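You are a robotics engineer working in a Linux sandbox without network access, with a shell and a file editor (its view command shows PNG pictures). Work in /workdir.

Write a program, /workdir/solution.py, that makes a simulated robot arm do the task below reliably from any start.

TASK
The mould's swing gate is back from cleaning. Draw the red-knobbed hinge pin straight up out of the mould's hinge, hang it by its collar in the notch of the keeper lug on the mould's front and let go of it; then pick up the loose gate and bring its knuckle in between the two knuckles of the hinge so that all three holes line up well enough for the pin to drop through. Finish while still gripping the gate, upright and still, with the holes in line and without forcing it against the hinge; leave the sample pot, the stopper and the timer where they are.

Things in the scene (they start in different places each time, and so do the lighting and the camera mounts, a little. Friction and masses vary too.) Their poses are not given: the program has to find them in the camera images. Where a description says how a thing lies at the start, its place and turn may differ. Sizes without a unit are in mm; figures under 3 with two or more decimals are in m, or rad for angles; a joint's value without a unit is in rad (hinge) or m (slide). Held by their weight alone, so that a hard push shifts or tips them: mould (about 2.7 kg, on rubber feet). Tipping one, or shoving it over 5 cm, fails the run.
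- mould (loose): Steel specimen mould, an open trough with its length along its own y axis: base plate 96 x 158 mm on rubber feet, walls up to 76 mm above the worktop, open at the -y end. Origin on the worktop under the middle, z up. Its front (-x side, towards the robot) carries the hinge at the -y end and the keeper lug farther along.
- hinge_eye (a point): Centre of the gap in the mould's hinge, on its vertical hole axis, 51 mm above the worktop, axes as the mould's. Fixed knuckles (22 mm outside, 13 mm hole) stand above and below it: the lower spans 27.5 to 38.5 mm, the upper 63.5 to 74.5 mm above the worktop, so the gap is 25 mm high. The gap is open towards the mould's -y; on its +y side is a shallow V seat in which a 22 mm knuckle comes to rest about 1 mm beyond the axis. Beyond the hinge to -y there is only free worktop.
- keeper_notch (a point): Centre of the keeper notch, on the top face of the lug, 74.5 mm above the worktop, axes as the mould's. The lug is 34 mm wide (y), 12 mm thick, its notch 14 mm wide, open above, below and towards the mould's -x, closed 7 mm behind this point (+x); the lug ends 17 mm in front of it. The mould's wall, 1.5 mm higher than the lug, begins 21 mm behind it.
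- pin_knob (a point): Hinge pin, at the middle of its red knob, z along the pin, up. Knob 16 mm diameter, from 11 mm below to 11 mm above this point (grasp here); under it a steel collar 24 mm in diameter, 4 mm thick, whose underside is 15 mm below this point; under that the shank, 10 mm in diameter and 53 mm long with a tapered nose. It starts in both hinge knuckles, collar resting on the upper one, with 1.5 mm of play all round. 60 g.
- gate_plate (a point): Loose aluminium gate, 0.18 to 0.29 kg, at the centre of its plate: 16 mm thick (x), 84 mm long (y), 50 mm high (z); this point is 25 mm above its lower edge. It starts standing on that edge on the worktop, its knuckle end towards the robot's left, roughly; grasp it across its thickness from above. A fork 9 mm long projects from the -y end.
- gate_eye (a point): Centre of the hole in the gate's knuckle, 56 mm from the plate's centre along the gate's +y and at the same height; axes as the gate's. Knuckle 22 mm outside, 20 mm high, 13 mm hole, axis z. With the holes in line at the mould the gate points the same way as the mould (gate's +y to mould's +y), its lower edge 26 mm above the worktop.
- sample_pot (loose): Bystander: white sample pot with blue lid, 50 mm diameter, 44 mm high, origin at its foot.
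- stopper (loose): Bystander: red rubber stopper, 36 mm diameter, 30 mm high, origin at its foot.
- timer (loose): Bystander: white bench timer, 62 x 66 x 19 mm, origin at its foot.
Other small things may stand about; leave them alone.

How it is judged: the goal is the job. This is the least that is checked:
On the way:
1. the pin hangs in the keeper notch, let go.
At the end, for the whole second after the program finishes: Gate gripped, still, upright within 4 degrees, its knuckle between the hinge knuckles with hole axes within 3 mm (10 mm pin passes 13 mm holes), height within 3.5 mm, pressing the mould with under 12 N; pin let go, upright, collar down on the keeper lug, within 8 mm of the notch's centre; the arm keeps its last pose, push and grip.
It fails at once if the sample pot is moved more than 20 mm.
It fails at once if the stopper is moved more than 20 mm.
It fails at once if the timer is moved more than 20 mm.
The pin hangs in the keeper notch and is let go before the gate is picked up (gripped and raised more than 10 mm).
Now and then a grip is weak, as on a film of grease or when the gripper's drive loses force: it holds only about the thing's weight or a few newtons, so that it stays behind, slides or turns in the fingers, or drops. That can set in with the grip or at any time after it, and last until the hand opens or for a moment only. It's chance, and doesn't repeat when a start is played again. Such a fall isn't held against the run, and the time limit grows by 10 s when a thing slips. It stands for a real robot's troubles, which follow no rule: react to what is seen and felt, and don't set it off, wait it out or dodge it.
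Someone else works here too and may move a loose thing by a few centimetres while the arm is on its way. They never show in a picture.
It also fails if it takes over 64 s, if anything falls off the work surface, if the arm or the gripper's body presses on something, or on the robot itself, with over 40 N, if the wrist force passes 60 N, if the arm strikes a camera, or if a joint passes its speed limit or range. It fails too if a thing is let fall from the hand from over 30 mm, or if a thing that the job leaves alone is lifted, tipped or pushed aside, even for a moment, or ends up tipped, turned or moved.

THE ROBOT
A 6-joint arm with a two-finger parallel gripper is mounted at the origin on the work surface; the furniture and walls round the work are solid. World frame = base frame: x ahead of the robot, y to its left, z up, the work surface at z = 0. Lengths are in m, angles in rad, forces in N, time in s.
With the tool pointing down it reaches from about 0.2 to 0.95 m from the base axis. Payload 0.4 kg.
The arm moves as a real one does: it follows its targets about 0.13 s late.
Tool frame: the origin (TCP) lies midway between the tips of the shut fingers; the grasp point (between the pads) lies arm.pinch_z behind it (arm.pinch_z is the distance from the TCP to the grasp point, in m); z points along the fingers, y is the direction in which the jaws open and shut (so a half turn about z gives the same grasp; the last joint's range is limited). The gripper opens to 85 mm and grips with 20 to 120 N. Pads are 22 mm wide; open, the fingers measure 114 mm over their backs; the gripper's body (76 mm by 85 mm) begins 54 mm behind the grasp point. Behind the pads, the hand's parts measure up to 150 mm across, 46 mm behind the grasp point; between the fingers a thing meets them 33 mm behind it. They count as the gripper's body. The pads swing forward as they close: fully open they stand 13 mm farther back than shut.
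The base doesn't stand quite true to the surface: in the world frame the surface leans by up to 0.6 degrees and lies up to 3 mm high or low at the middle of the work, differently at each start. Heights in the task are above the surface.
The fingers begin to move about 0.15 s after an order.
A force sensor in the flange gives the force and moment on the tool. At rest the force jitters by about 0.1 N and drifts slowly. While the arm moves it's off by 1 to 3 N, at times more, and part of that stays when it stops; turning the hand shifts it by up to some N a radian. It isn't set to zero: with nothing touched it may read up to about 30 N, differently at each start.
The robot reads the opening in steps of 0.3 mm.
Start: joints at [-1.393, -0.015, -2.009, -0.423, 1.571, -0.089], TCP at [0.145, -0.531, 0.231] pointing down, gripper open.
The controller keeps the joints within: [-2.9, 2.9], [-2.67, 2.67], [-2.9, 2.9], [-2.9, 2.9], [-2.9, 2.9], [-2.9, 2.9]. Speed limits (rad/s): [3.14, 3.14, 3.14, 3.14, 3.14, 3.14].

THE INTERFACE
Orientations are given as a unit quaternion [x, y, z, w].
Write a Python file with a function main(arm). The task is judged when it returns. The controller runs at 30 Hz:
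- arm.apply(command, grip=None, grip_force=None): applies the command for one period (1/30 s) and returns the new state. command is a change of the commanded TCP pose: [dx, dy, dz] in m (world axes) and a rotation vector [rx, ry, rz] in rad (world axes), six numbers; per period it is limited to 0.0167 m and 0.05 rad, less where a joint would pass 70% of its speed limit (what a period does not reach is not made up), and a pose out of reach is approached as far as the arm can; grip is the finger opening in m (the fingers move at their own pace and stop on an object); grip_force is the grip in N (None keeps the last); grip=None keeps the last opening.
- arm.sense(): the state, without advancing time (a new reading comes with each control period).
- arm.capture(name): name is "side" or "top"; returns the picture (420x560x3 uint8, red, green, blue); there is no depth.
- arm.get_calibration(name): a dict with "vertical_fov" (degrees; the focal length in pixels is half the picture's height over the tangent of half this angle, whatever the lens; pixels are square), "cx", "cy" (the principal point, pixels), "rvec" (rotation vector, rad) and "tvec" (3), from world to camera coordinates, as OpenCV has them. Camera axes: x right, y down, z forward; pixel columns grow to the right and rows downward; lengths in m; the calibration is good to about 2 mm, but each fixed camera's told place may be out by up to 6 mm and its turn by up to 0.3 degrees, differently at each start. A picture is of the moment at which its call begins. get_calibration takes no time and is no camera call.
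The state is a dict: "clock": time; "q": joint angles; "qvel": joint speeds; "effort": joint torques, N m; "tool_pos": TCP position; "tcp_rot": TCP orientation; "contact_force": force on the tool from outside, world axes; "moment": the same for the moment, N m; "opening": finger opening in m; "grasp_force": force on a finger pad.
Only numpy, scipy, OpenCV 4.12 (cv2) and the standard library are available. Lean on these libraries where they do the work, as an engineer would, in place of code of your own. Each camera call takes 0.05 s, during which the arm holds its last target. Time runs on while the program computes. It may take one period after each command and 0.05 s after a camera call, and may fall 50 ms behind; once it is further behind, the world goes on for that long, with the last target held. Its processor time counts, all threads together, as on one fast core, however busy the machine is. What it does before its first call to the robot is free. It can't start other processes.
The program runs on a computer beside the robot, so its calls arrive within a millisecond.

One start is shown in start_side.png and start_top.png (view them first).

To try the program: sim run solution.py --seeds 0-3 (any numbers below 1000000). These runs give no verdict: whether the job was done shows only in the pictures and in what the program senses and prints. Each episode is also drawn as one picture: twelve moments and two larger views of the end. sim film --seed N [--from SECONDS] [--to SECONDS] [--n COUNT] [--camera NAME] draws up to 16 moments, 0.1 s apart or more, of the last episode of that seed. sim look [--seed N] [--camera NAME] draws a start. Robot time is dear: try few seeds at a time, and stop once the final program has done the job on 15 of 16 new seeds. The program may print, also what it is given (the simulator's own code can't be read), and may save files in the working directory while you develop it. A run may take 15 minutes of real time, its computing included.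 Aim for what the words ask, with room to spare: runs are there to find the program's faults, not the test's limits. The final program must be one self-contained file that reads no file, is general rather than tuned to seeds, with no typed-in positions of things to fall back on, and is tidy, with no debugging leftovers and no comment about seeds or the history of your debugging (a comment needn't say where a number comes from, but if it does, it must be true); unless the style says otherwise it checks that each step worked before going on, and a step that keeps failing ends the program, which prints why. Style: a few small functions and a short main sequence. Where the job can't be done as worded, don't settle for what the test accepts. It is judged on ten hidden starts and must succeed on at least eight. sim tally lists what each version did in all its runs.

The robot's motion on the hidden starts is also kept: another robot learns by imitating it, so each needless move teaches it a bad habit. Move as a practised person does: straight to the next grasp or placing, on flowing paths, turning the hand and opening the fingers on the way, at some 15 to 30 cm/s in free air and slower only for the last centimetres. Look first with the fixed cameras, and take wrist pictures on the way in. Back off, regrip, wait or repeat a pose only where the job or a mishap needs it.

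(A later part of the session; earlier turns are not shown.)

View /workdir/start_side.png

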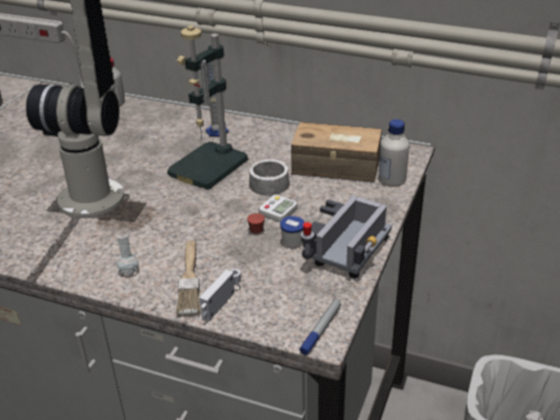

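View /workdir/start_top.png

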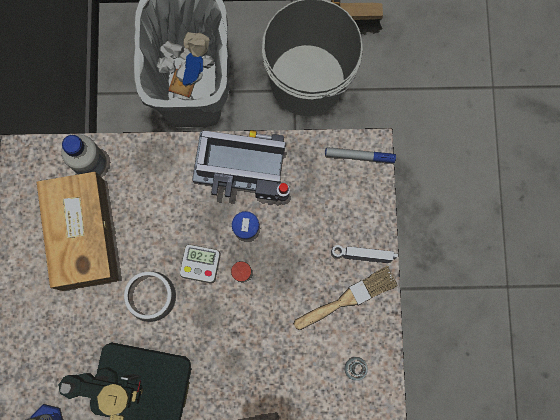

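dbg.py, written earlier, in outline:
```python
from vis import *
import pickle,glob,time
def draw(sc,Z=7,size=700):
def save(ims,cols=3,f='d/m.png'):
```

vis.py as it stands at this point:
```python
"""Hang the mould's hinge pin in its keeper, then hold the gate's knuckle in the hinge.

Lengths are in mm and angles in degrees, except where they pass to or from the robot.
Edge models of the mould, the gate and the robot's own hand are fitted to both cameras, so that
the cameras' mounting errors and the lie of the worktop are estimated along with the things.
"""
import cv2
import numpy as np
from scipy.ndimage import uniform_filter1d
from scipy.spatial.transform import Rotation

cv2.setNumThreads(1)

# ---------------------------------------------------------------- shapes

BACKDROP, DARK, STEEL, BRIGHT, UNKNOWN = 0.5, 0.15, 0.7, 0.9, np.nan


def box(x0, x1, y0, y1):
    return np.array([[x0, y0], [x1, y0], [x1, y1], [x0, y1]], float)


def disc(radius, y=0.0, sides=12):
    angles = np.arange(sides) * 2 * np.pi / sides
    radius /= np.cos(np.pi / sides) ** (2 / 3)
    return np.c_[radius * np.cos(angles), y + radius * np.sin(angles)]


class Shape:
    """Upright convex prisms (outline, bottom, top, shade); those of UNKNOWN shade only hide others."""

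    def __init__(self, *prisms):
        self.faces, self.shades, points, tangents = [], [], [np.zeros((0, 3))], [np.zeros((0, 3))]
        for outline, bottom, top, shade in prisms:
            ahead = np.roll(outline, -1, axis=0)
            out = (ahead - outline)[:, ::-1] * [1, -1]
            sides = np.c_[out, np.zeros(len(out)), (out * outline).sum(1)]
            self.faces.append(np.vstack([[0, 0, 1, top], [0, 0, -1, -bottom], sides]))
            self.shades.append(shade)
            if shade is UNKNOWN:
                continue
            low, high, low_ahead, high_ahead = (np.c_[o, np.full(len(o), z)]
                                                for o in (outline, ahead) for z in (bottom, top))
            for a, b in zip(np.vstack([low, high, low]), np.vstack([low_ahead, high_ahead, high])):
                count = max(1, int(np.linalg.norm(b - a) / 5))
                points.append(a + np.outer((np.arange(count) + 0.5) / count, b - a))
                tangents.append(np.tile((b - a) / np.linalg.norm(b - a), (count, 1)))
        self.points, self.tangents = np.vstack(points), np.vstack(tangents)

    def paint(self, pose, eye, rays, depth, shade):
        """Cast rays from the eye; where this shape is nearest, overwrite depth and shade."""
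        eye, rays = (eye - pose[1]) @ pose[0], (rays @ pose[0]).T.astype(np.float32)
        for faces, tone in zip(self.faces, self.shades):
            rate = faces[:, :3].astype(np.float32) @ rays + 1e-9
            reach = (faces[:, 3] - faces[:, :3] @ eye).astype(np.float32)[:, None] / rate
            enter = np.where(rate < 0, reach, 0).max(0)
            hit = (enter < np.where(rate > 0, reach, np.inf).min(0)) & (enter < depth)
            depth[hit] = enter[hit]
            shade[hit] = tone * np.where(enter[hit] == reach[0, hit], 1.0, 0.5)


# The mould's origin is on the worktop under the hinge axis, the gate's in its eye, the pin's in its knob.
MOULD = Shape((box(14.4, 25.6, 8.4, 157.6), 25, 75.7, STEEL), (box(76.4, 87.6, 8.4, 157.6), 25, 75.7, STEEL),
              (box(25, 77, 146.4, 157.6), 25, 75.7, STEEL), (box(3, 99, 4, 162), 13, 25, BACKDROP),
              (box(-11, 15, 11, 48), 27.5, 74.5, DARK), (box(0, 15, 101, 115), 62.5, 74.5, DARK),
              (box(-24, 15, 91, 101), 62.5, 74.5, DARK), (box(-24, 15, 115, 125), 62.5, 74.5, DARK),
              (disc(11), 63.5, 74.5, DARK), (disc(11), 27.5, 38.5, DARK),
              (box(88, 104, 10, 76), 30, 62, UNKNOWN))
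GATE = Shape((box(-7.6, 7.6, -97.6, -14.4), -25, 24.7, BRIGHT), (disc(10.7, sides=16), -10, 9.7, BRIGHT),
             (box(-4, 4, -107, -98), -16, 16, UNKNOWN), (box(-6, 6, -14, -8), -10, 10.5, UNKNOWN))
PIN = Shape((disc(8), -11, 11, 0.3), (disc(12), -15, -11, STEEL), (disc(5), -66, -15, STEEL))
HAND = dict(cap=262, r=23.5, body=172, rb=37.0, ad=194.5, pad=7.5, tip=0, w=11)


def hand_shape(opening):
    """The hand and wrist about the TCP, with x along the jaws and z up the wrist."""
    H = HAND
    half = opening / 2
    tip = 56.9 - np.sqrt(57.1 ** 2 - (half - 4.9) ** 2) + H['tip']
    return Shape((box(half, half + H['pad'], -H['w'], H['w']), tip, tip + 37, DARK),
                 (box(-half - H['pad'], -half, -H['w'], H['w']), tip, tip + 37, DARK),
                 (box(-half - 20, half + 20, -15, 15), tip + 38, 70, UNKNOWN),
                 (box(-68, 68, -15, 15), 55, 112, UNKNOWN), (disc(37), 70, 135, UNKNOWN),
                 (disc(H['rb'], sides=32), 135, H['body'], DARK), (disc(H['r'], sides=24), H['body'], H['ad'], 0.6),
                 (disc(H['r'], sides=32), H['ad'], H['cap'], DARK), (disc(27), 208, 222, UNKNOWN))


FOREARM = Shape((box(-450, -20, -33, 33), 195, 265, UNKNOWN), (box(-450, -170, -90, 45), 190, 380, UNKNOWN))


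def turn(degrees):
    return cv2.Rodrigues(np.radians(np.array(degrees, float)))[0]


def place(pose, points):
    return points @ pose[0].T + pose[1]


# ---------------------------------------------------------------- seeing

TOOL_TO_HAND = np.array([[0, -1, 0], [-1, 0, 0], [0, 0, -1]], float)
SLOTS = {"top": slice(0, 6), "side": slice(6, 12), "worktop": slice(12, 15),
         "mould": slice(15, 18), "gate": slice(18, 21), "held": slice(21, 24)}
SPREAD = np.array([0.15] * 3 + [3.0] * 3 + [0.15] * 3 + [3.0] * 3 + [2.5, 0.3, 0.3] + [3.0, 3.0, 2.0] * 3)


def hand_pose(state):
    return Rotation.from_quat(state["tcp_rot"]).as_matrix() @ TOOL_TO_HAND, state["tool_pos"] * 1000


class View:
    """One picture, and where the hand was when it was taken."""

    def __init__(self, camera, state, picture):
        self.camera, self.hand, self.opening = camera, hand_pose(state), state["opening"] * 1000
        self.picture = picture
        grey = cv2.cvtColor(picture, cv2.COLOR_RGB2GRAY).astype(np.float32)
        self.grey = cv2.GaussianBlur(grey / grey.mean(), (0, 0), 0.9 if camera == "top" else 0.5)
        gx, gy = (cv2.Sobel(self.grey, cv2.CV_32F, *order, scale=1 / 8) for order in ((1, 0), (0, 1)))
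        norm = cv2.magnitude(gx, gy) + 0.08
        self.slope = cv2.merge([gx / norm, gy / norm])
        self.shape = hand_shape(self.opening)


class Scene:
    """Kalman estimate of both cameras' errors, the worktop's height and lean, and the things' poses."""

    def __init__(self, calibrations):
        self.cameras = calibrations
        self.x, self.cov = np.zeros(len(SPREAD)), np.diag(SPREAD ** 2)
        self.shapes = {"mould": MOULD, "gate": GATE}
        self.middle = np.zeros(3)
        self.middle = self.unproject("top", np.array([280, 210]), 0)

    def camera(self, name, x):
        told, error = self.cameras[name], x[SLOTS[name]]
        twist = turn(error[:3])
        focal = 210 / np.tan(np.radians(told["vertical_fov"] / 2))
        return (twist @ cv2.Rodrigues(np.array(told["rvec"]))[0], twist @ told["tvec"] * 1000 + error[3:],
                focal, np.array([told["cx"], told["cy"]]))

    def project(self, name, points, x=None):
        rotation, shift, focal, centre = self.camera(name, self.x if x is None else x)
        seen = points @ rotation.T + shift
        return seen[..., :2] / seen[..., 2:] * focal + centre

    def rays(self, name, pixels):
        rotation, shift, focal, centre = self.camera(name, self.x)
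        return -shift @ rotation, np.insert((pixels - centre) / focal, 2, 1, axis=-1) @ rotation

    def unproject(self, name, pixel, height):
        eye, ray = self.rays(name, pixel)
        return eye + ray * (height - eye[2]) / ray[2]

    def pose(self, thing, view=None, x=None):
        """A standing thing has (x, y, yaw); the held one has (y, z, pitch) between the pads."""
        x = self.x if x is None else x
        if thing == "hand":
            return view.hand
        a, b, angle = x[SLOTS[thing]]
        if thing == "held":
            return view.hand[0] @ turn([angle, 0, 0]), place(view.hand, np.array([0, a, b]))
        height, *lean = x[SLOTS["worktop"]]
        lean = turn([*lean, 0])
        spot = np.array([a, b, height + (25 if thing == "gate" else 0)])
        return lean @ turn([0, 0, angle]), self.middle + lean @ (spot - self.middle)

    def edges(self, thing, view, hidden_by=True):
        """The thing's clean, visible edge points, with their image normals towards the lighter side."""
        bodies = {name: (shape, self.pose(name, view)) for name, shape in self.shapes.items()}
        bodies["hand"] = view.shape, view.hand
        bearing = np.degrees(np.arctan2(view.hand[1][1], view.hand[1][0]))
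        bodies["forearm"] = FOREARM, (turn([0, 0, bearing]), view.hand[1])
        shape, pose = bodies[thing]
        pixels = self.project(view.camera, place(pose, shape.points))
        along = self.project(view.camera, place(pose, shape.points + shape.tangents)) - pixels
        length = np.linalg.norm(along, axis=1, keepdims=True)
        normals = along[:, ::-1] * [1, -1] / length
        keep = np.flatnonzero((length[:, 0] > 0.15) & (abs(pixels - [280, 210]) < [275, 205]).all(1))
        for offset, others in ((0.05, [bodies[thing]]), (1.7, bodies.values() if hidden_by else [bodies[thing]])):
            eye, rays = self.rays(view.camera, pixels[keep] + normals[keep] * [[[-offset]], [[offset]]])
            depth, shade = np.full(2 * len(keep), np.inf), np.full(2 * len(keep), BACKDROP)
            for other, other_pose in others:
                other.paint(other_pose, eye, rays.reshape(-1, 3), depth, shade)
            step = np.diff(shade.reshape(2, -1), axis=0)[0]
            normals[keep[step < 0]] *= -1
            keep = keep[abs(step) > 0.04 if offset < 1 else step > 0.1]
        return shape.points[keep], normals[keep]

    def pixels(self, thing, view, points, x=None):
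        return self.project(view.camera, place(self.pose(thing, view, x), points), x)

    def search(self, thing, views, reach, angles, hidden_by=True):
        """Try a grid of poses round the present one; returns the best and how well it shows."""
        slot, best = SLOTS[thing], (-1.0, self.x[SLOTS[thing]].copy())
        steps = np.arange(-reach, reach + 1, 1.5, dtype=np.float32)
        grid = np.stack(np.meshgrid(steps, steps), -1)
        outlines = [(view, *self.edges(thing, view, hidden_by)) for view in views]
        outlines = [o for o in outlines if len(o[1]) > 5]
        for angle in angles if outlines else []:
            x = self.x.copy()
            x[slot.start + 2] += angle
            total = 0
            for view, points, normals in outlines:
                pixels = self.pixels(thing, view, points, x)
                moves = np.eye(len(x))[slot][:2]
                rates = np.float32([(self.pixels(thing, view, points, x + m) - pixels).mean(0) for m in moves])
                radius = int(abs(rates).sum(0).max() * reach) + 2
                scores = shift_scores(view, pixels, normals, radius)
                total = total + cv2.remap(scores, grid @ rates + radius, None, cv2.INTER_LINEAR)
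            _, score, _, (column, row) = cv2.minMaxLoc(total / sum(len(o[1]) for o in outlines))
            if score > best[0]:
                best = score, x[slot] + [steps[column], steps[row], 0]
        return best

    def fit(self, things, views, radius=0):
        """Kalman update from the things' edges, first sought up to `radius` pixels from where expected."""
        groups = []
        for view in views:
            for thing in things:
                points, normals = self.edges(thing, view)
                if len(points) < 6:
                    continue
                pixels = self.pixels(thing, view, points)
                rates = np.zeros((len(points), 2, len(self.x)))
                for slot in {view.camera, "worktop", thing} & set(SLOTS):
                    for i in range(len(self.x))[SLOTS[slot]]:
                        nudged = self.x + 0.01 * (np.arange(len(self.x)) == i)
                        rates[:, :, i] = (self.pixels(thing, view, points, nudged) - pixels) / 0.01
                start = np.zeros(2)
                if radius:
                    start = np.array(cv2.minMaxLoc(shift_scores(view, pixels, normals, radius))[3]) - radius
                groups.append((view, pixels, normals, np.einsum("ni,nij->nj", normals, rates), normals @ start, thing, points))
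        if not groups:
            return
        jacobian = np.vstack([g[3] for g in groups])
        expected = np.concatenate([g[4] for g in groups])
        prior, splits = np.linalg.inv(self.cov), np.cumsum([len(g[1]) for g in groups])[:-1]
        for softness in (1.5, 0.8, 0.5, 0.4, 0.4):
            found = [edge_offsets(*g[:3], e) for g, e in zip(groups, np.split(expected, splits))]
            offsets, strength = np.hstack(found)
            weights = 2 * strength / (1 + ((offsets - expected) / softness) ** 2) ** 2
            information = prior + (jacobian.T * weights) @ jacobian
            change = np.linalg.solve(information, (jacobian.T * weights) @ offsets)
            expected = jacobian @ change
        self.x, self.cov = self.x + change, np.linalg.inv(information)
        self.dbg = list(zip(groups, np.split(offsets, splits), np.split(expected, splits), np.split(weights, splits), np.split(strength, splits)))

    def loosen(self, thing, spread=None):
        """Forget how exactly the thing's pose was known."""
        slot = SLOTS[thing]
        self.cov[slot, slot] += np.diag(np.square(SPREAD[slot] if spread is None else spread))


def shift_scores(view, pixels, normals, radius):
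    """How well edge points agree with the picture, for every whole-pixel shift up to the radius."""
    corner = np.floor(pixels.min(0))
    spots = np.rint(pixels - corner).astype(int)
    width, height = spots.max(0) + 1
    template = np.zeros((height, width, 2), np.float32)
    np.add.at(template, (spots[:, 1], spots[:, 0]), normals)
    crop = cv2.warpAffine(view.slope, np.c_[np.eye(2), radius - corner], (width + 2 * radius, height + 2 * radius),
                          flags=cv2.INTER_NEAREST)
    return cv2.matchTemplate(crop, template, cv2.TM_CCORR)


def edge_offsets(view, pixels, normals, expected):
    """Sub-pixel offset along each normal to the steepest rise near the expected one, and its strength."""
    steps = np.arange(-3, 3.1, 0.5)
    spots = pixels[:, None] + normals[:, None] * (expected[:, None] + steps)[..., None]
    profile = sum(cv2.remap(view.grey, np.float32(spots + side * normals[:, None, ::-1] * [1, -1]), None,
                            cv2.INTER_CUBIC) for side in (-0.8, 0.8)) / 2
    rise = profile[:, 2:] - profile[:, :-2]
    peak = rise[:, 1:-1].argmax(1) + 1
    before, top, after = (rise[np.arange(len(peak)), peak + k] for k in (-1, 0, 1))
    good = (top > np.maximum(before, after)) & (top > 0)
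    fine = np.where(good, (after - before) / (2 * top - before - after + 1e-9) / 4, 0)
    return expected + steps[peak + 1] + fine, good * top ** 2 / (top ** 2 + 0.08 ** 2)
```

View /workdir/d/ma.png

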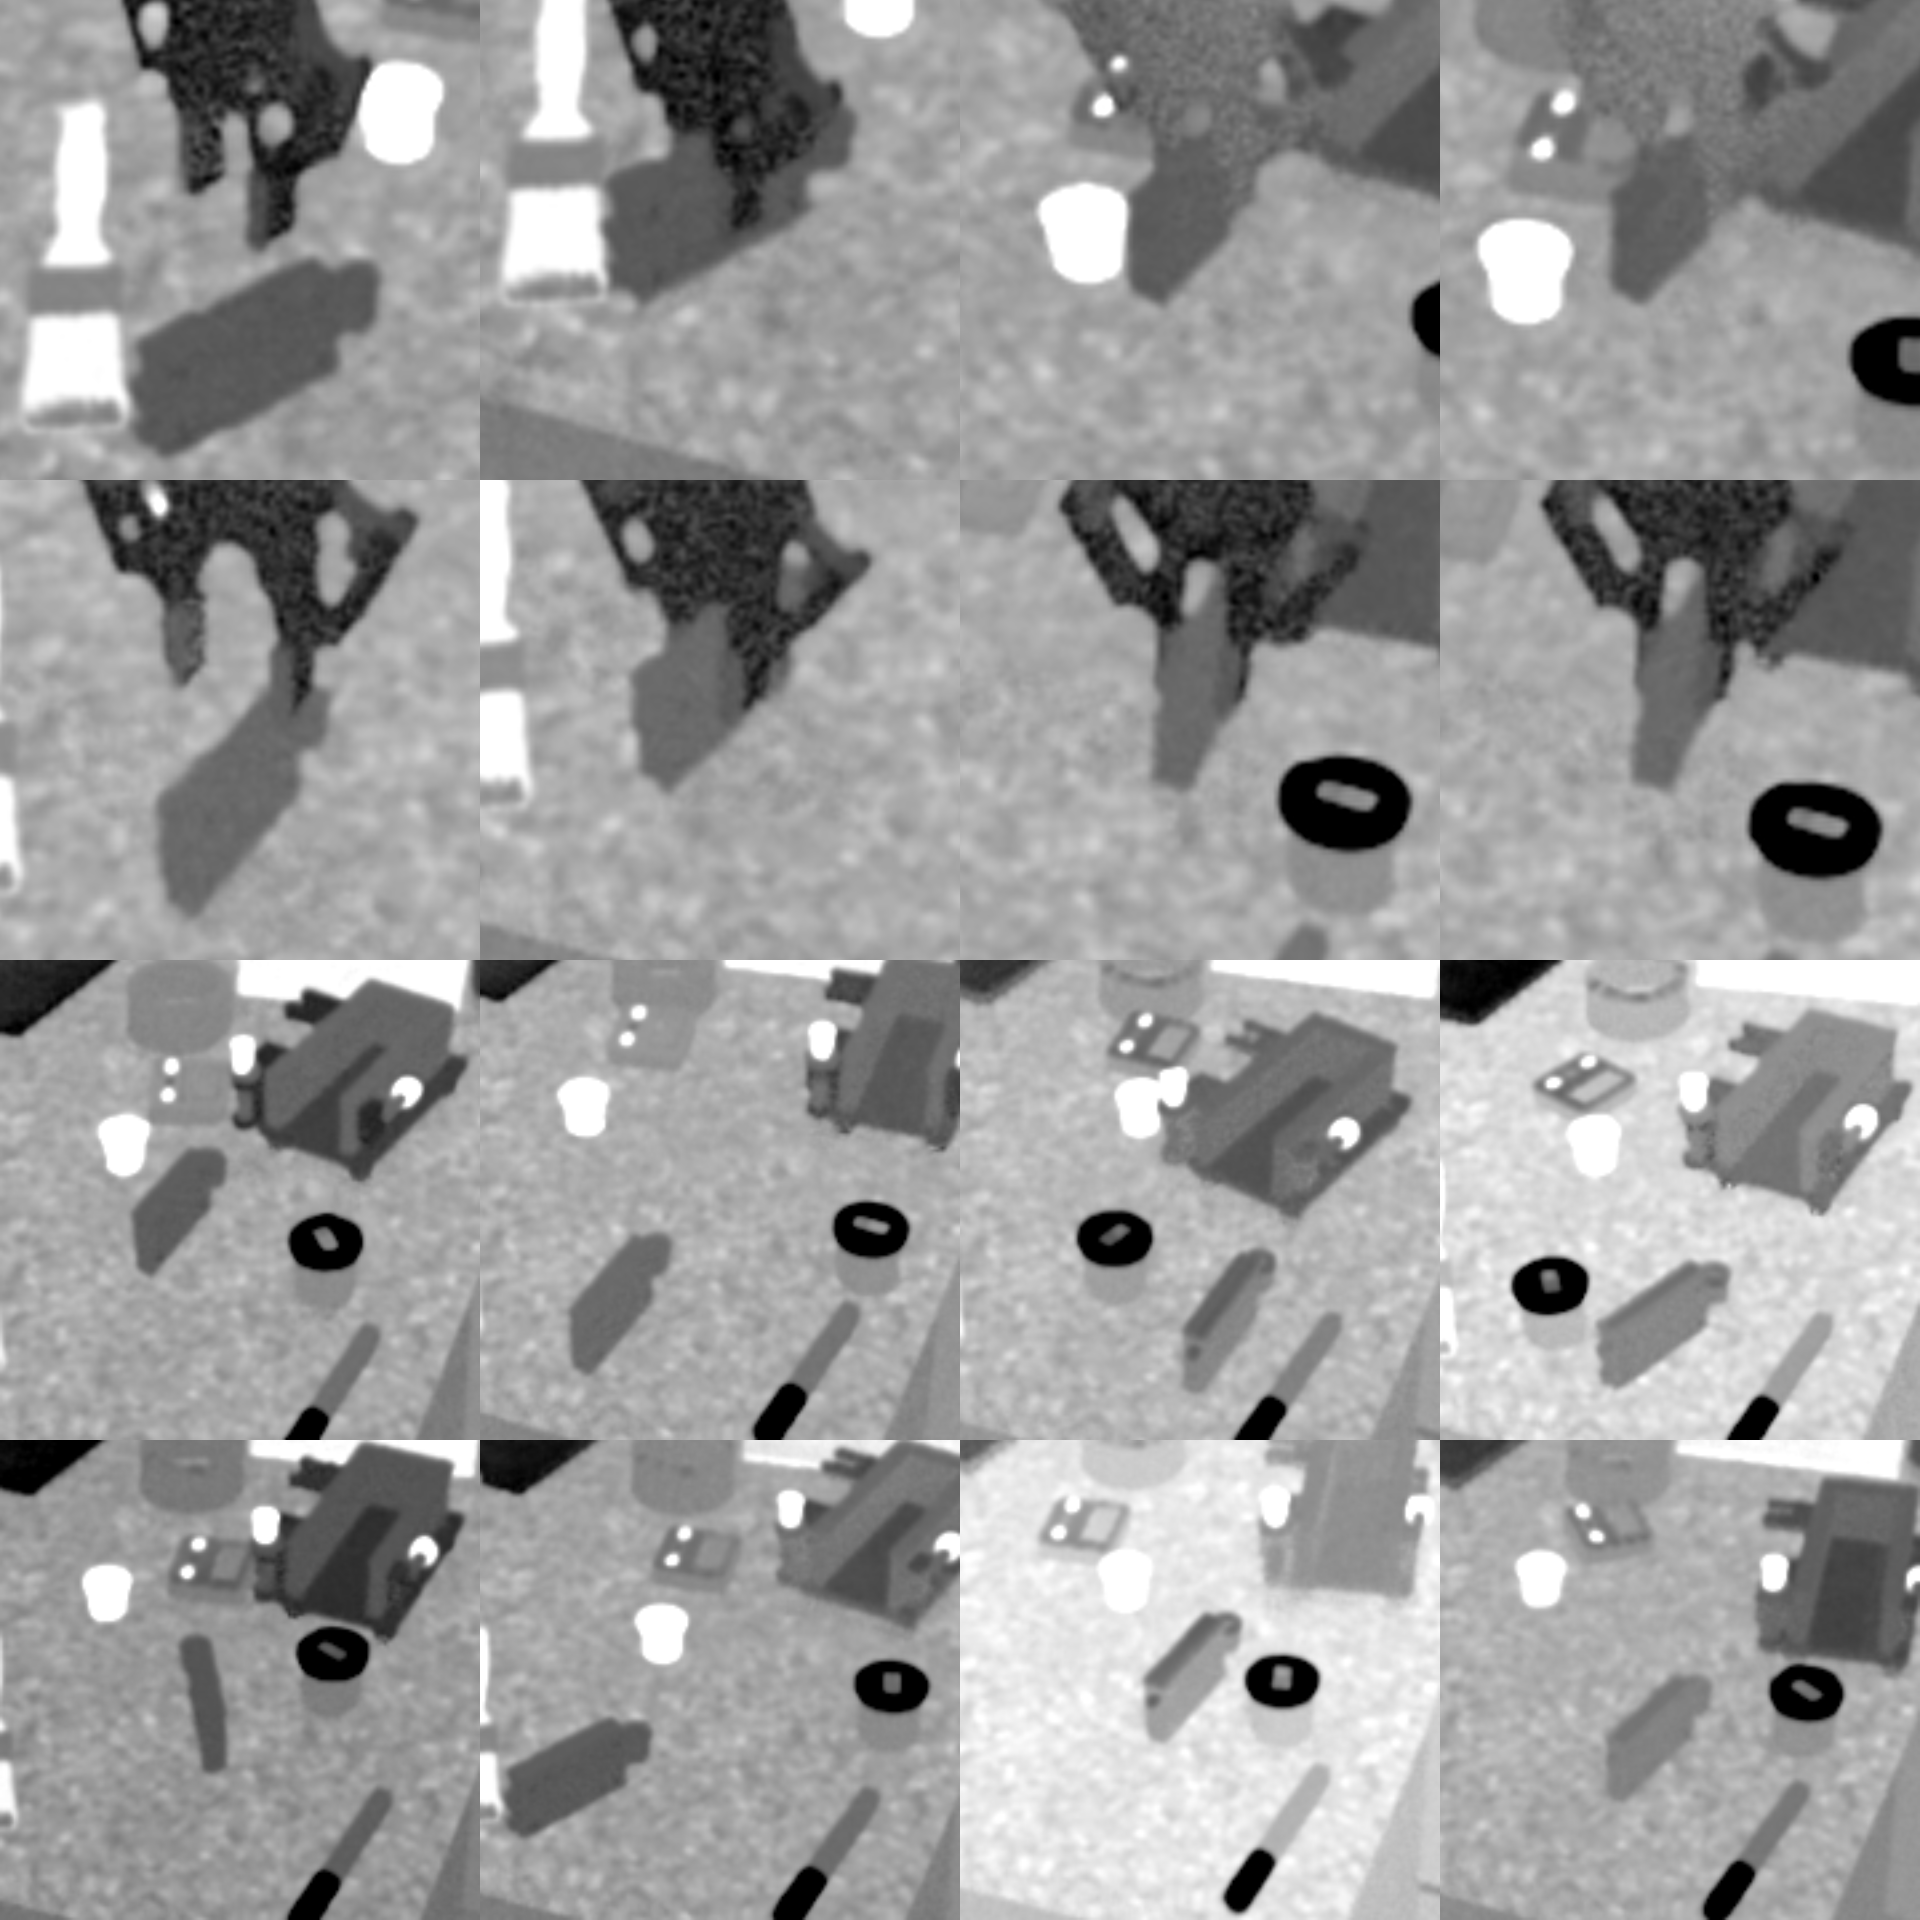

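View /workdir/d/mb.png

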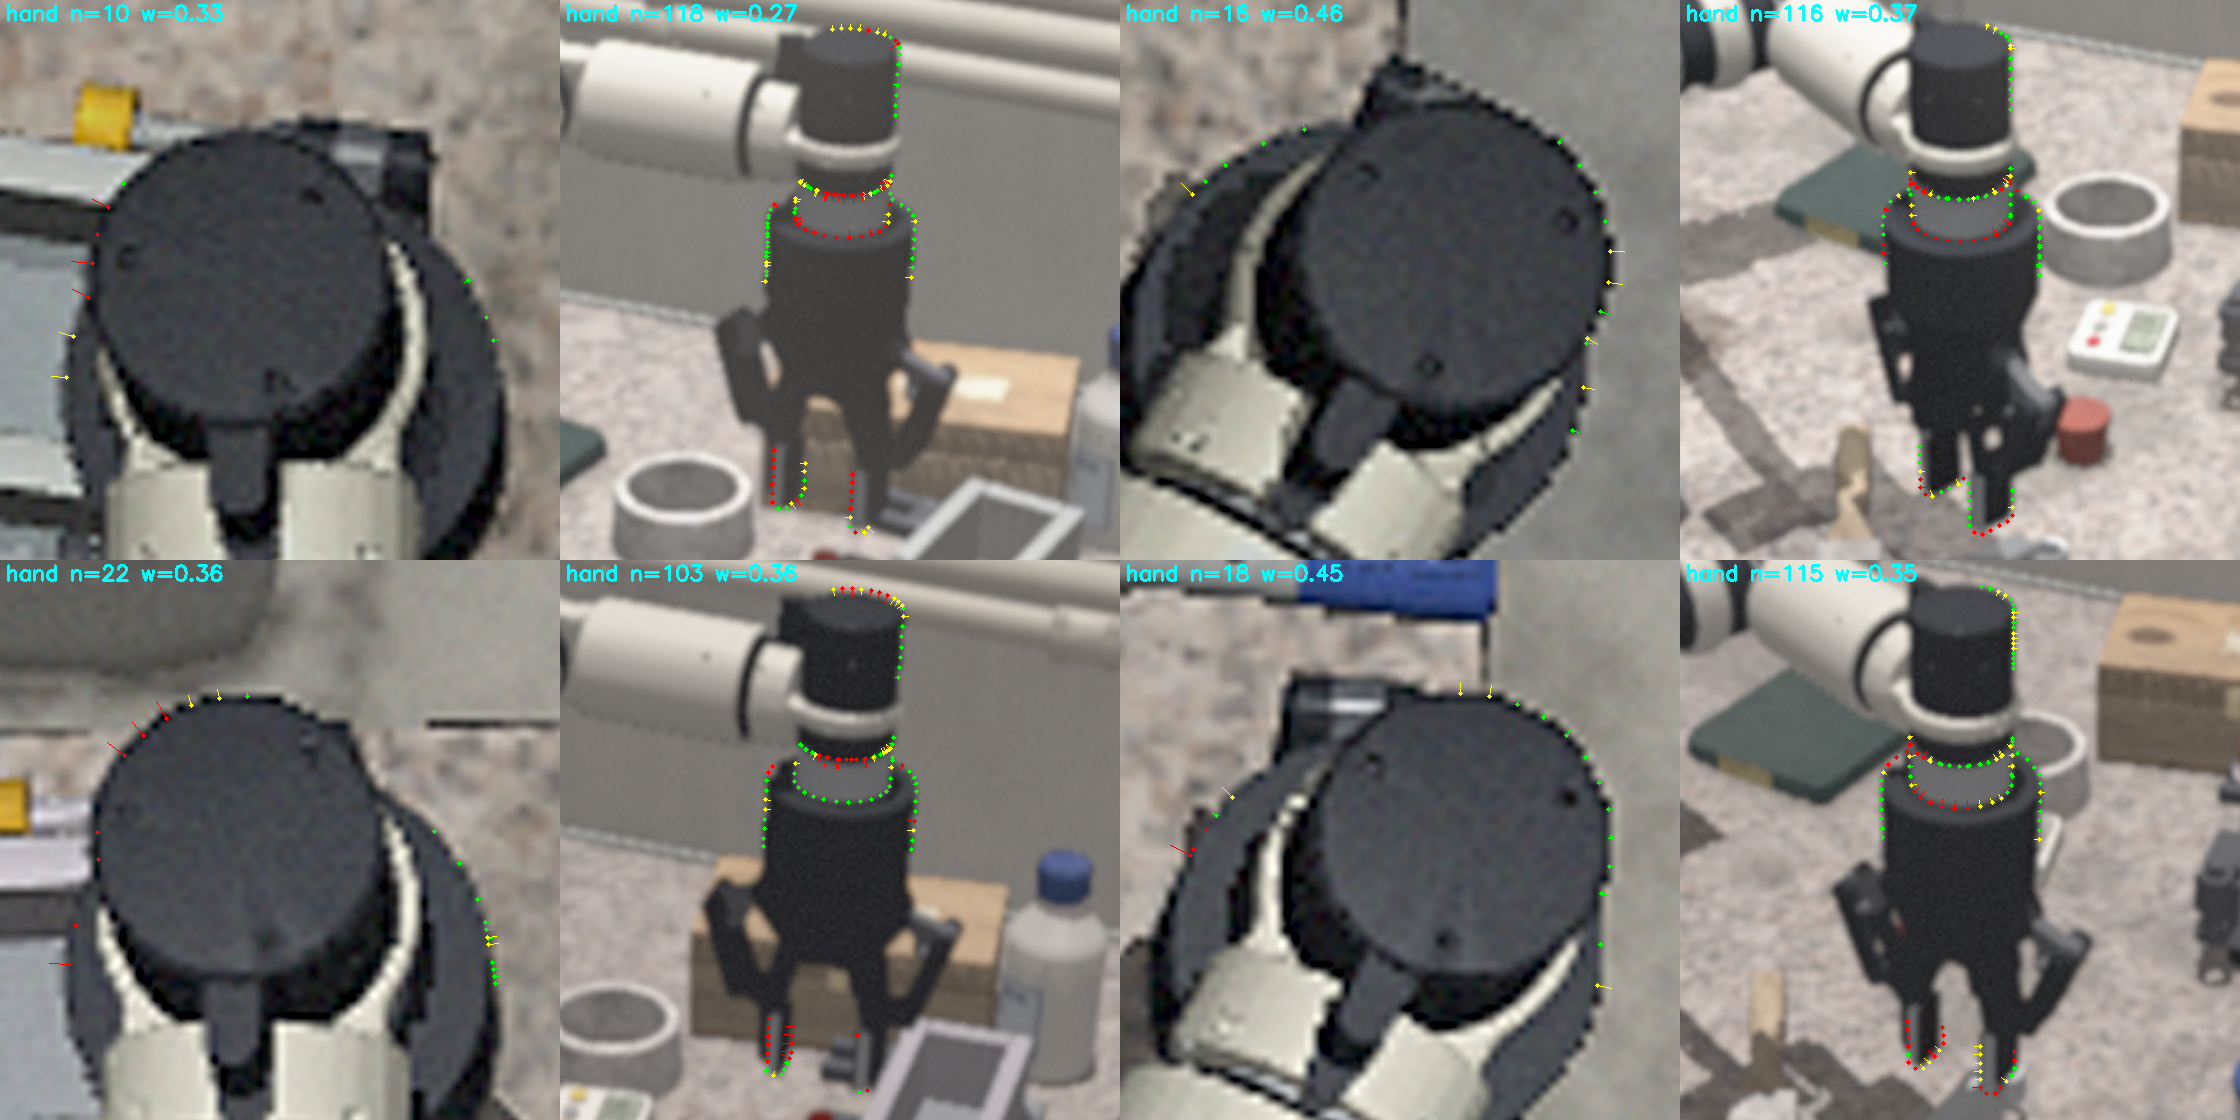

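```bash
cd /workdir; python3 - <<'E'
s=open('vis.py').read()
a=s.index('class View'); b=s.index('class Scene')
s=s[:a]+'''class Layer:
    """One channel of a picture, its gradient directions, and the shade that the worktop has in it."""

    def __init__(self, values, blur, backdrop):
        self.values, self.backdrop = cv2.GaussianBlur(values, (0, 0), blur), backdrop
        gx, gy = (cv2.Sobel(self.values, cv2.CV_32F, *order, scale=1 / 8) for order in ((1, 0), (0, 1)))
        norm = cv2.magnitude(gx, gy) + 0.08
        self.slope = cv2.merge([gx / norm, gy / norm])


class View:
    """One picture, and where the hand was when it was taken."""

    def __init__(self, camera, state, picture):
        self.camera, self.hand, self.picture = camera, hand_pose(state), picture
        self.shape = hand_shape(state["opening"] * 1000)
        colour = picture.astype(np.float32) / np.float32(picture[::4, ::4].mean())
        self.grey = self.metal = Layer(cv2.cvtColor(colour, cv2.COLOR_RGB2GRAY), 0.9 if camera == "top" else 0.5, 0.5)
        if camera == "side":
            # The worktop's own warm tint is cancelled, and its shadows with it; bare metal stays light.
            patch = colour[170:290:2, 150:350:2]
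            warmth = np.median(patch[..., 0] / (patch[..., 2] + 0.01))
            self.metal = Layer(5 * (colour[..., 2] * warmth - colour[..., 0]), 0.7, 0.0)

    def layer(self, thing):
        return self.grey if thing == "hand" else self.metal


'''+s[b:]
s=s.replace("np.full(2 * len(keep), BACKDROP)","np.full(2 * len(keep), view.layer(thing).backdrop)")
s=s.replace("scores = shift_scores(view,","scores = shift_scores(view.layer(thing),").replace("cv2.minMaxLoc(shift_scores(view,","cv2.minMaxLoc(shift_scores(view.layer(thing),")
s=s.replace("def shift_scores(view,","def shift_scores(layer,").replace("view.slope","layer.slope").replace("def edge_offsets(view","def edge_offsets(layer").replace("cv2.remap(view.grey","cv2.remap(layer.values")
s=s.replace("edge_offsets(*g[:3], e)","edge_offsets(g[0].layer(g[5]), *g[1:3], e)")
s=s.replace("HAND = dict(cap=262, r=23.5, body=172, rb=37.0, ad=194.5, pad=7.5, tip=0, w=11)","HAND = dict(cap=262, r=23.5, body=173, rb=37.0, ad=194.5, pad=7.5, tip=0, w=11)")
open('vis.py','w').write(s)
E
cat > cal.py <<'E'
from dbg import *
import vis, collections
def load():
    S=[]
    for f in sorted(glob.glob('d/t1_*')):
        cal,L,P=pickle.load(open(f,'rb')); S.append((cal,P))
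    cal,L,P=pickle.load(open('d/p2.pkl','rb')); S.append((cal,[(c,s,im) for s,a,b in P for c,im in (('top',b),('side',a))]))
    return S
res=collections.defaultdict(list)
H=vis.HAND
for cal,P in load():
  sc=Scene(cal); V=[View(*p) for p in P]; first(sc,*V[:2],verbose=False)
  sc.fit(['hand'],V[4:8],8);sc.fit(['hand'],V[4:],2); print(sc.x[:15])
  for (view,pix,nor,jac,_,thing,pts),off,ex,w,st in sc.dbg:
    r=np.hypot(pts[:,0],pts[:,1]); z=pts[:,2]
    for i in np.flatnonzero(st>.3):
        d='L' if nor[i,0]<-.8 else 'R' if nor[i,0]>.8 else 'U' if nor[i,1]<-.8 else 'D' if nor[i,1]>.8 else None
        if not d: continue
        c='pad' if z[i]<50 else ('body' if r[i]>30 else 'cap')+('%d'%round(z[i]) if min(abs(z[i]-H[k]) for k in('cap','body','ad'))<.01 else 'side')
        res[view.camera,c,d].append(off[i]-ex[i])
    if view.camera=='side':
      print('  ',view.camera,view.hand[1].round(0),np.linalg.lstsq(nor*st[:,None],(off-ex)*st,rcond=None)[0])
for k in sorted(res): print(k,len(res[k]),'%.2f +-%.2f'%(np.median(res[k]),np.std(res[k])))
E
python3 cal.py
```

```text
[ 0.12  0.04 -0.17 -1.23  0.6  -1.77  0.1  -0.11 -0.04 -0.33 -0.49  4.06 -0.11  0.5  -0.16]
   side [479.  43. 141.] [-0.04  0.2 ]
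   side [478.  46. 128.] [0.01 0.23]
   side [479.  47.  85.] [-0.1  0.1]
   side [477.  47. 115.] [-0.09  0.12]
   side [488. 150. 156.] [-0.17  0.17]
   side [ 422. -215.   90.] [-0.04 -0.17]
   side [ 418. -211.   26.] [-0.02 -0.06]
   side [465. -43.  49.] [0.25 0.1 ]
   side [465. -39.  40.] [0.22 0.07]
   side [471.  -5.  40.] [0.   0.09]
[-0.07  0.17 -0.1   0.92 -2.83 -1.16 -0.14  0.11  0.05  1.63  0.04  5.31 -4.82  0.08 -0.33]
   side [520.  32. 137.] [0.04 0.05]
   side [519.  35. 123.] [-0.08 -0.02]
   side [520.  37.  80.] [0.12 0.09]
   side [519.  37. 110.] [-0.11 -0.02]
   side [507. 141. 150.] [-0.04  0.14]
   side [ 462. -208.   88.] [-0.08 -0.26]
   side [ 439. -185.   21.] [-0.13  0.02]
   side [523. -53.  41.] [ 0.08 -0.06]
   side [525. -50.  35.] [ 0.21 -0.01]
   side [525. -39.  41.] [ 0.09 -0.1 ]
[ 0.01  0.07  0.17 -1.41 -4.45 -2.11  0.17 -0.04  0.06  0.17  1.48  3.07  1.64  0.43 -0.03]
   side [ 400. -152.  183.] [-0.01 -0.29]
   side [424. -29. 153.] [-0.13 -0.18]
   side [425.   1. 128.] [-0.03 -0.16]
   side [425.   1. 128.] [-0.11 -0.11]
   side [449. 106. 152.] [-0.16 -0.07]
   side [ 420. -171.  123.] [-0.02 -0.22]
('side', 'body173', 'D') 1 -1.41 +-0.00
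('side', 'body173', 'L') 45 -0.35 +-0.51
('side', 'body173', 'R') 48 -0.12 +-0.21
('side', 'body173', 'U') 56 -0.49 +-0.45
('side', 'bodyside', 'L') 218 -0.07 +-0.25
('side', 'bodyside', 'R') 187 -0.06 +-0.38
('side', 'cap173', 'D') 4 0.39 +-0.22
('side', 'cap173', 'L') 35 0.12 +-0.19
('side', 'cap173', 'R') 29 0.20 +-0.14
('side', 'cap173', 'U') 204 0.10 +-0.19
('side', 'cap194', 'D') 463 0.13 +-0.46
('side', 'cap194', 'L') 20 -0.80 +-0.31
('side', 'cap194', 'R') 49 -0.39 +-0.29
('side', 'cap262', 'R') 48 0.05 +-0.31
('side', 'cap262', 'U') 175 0.04 +-0.26
('side', 'capside', 'L') 76 0.16 +-0.43
('side', 'capside', 'R') 318 0.10 +-0.42
('side', 'pad', 'D') 85 -0.67 +-0.85
('side', 'pad', 'L') 159 0.69 +-0.99
('side', 'pad', 'R') 145 -0.06 +-0.98
('top', 'body173', 'L') 59 0.30 +-0.31
('top', 'body173', 'R') 70 0.19 +-0.21
('top', 'body173', 'U') 13 0.10 +-0.24
('top', 'bodyside', 'L') 3 0.83 +-0.33
('top', 'bodyside', 'R') 48 0.20 +-0.18
('top', 'cap262', 'L') 48 0.62 +-0.46
('top', 'cap262', 'R') 43 0.04 +-0.32
('top', 'cap262', 'U') 64 0.03 +-0.33
```

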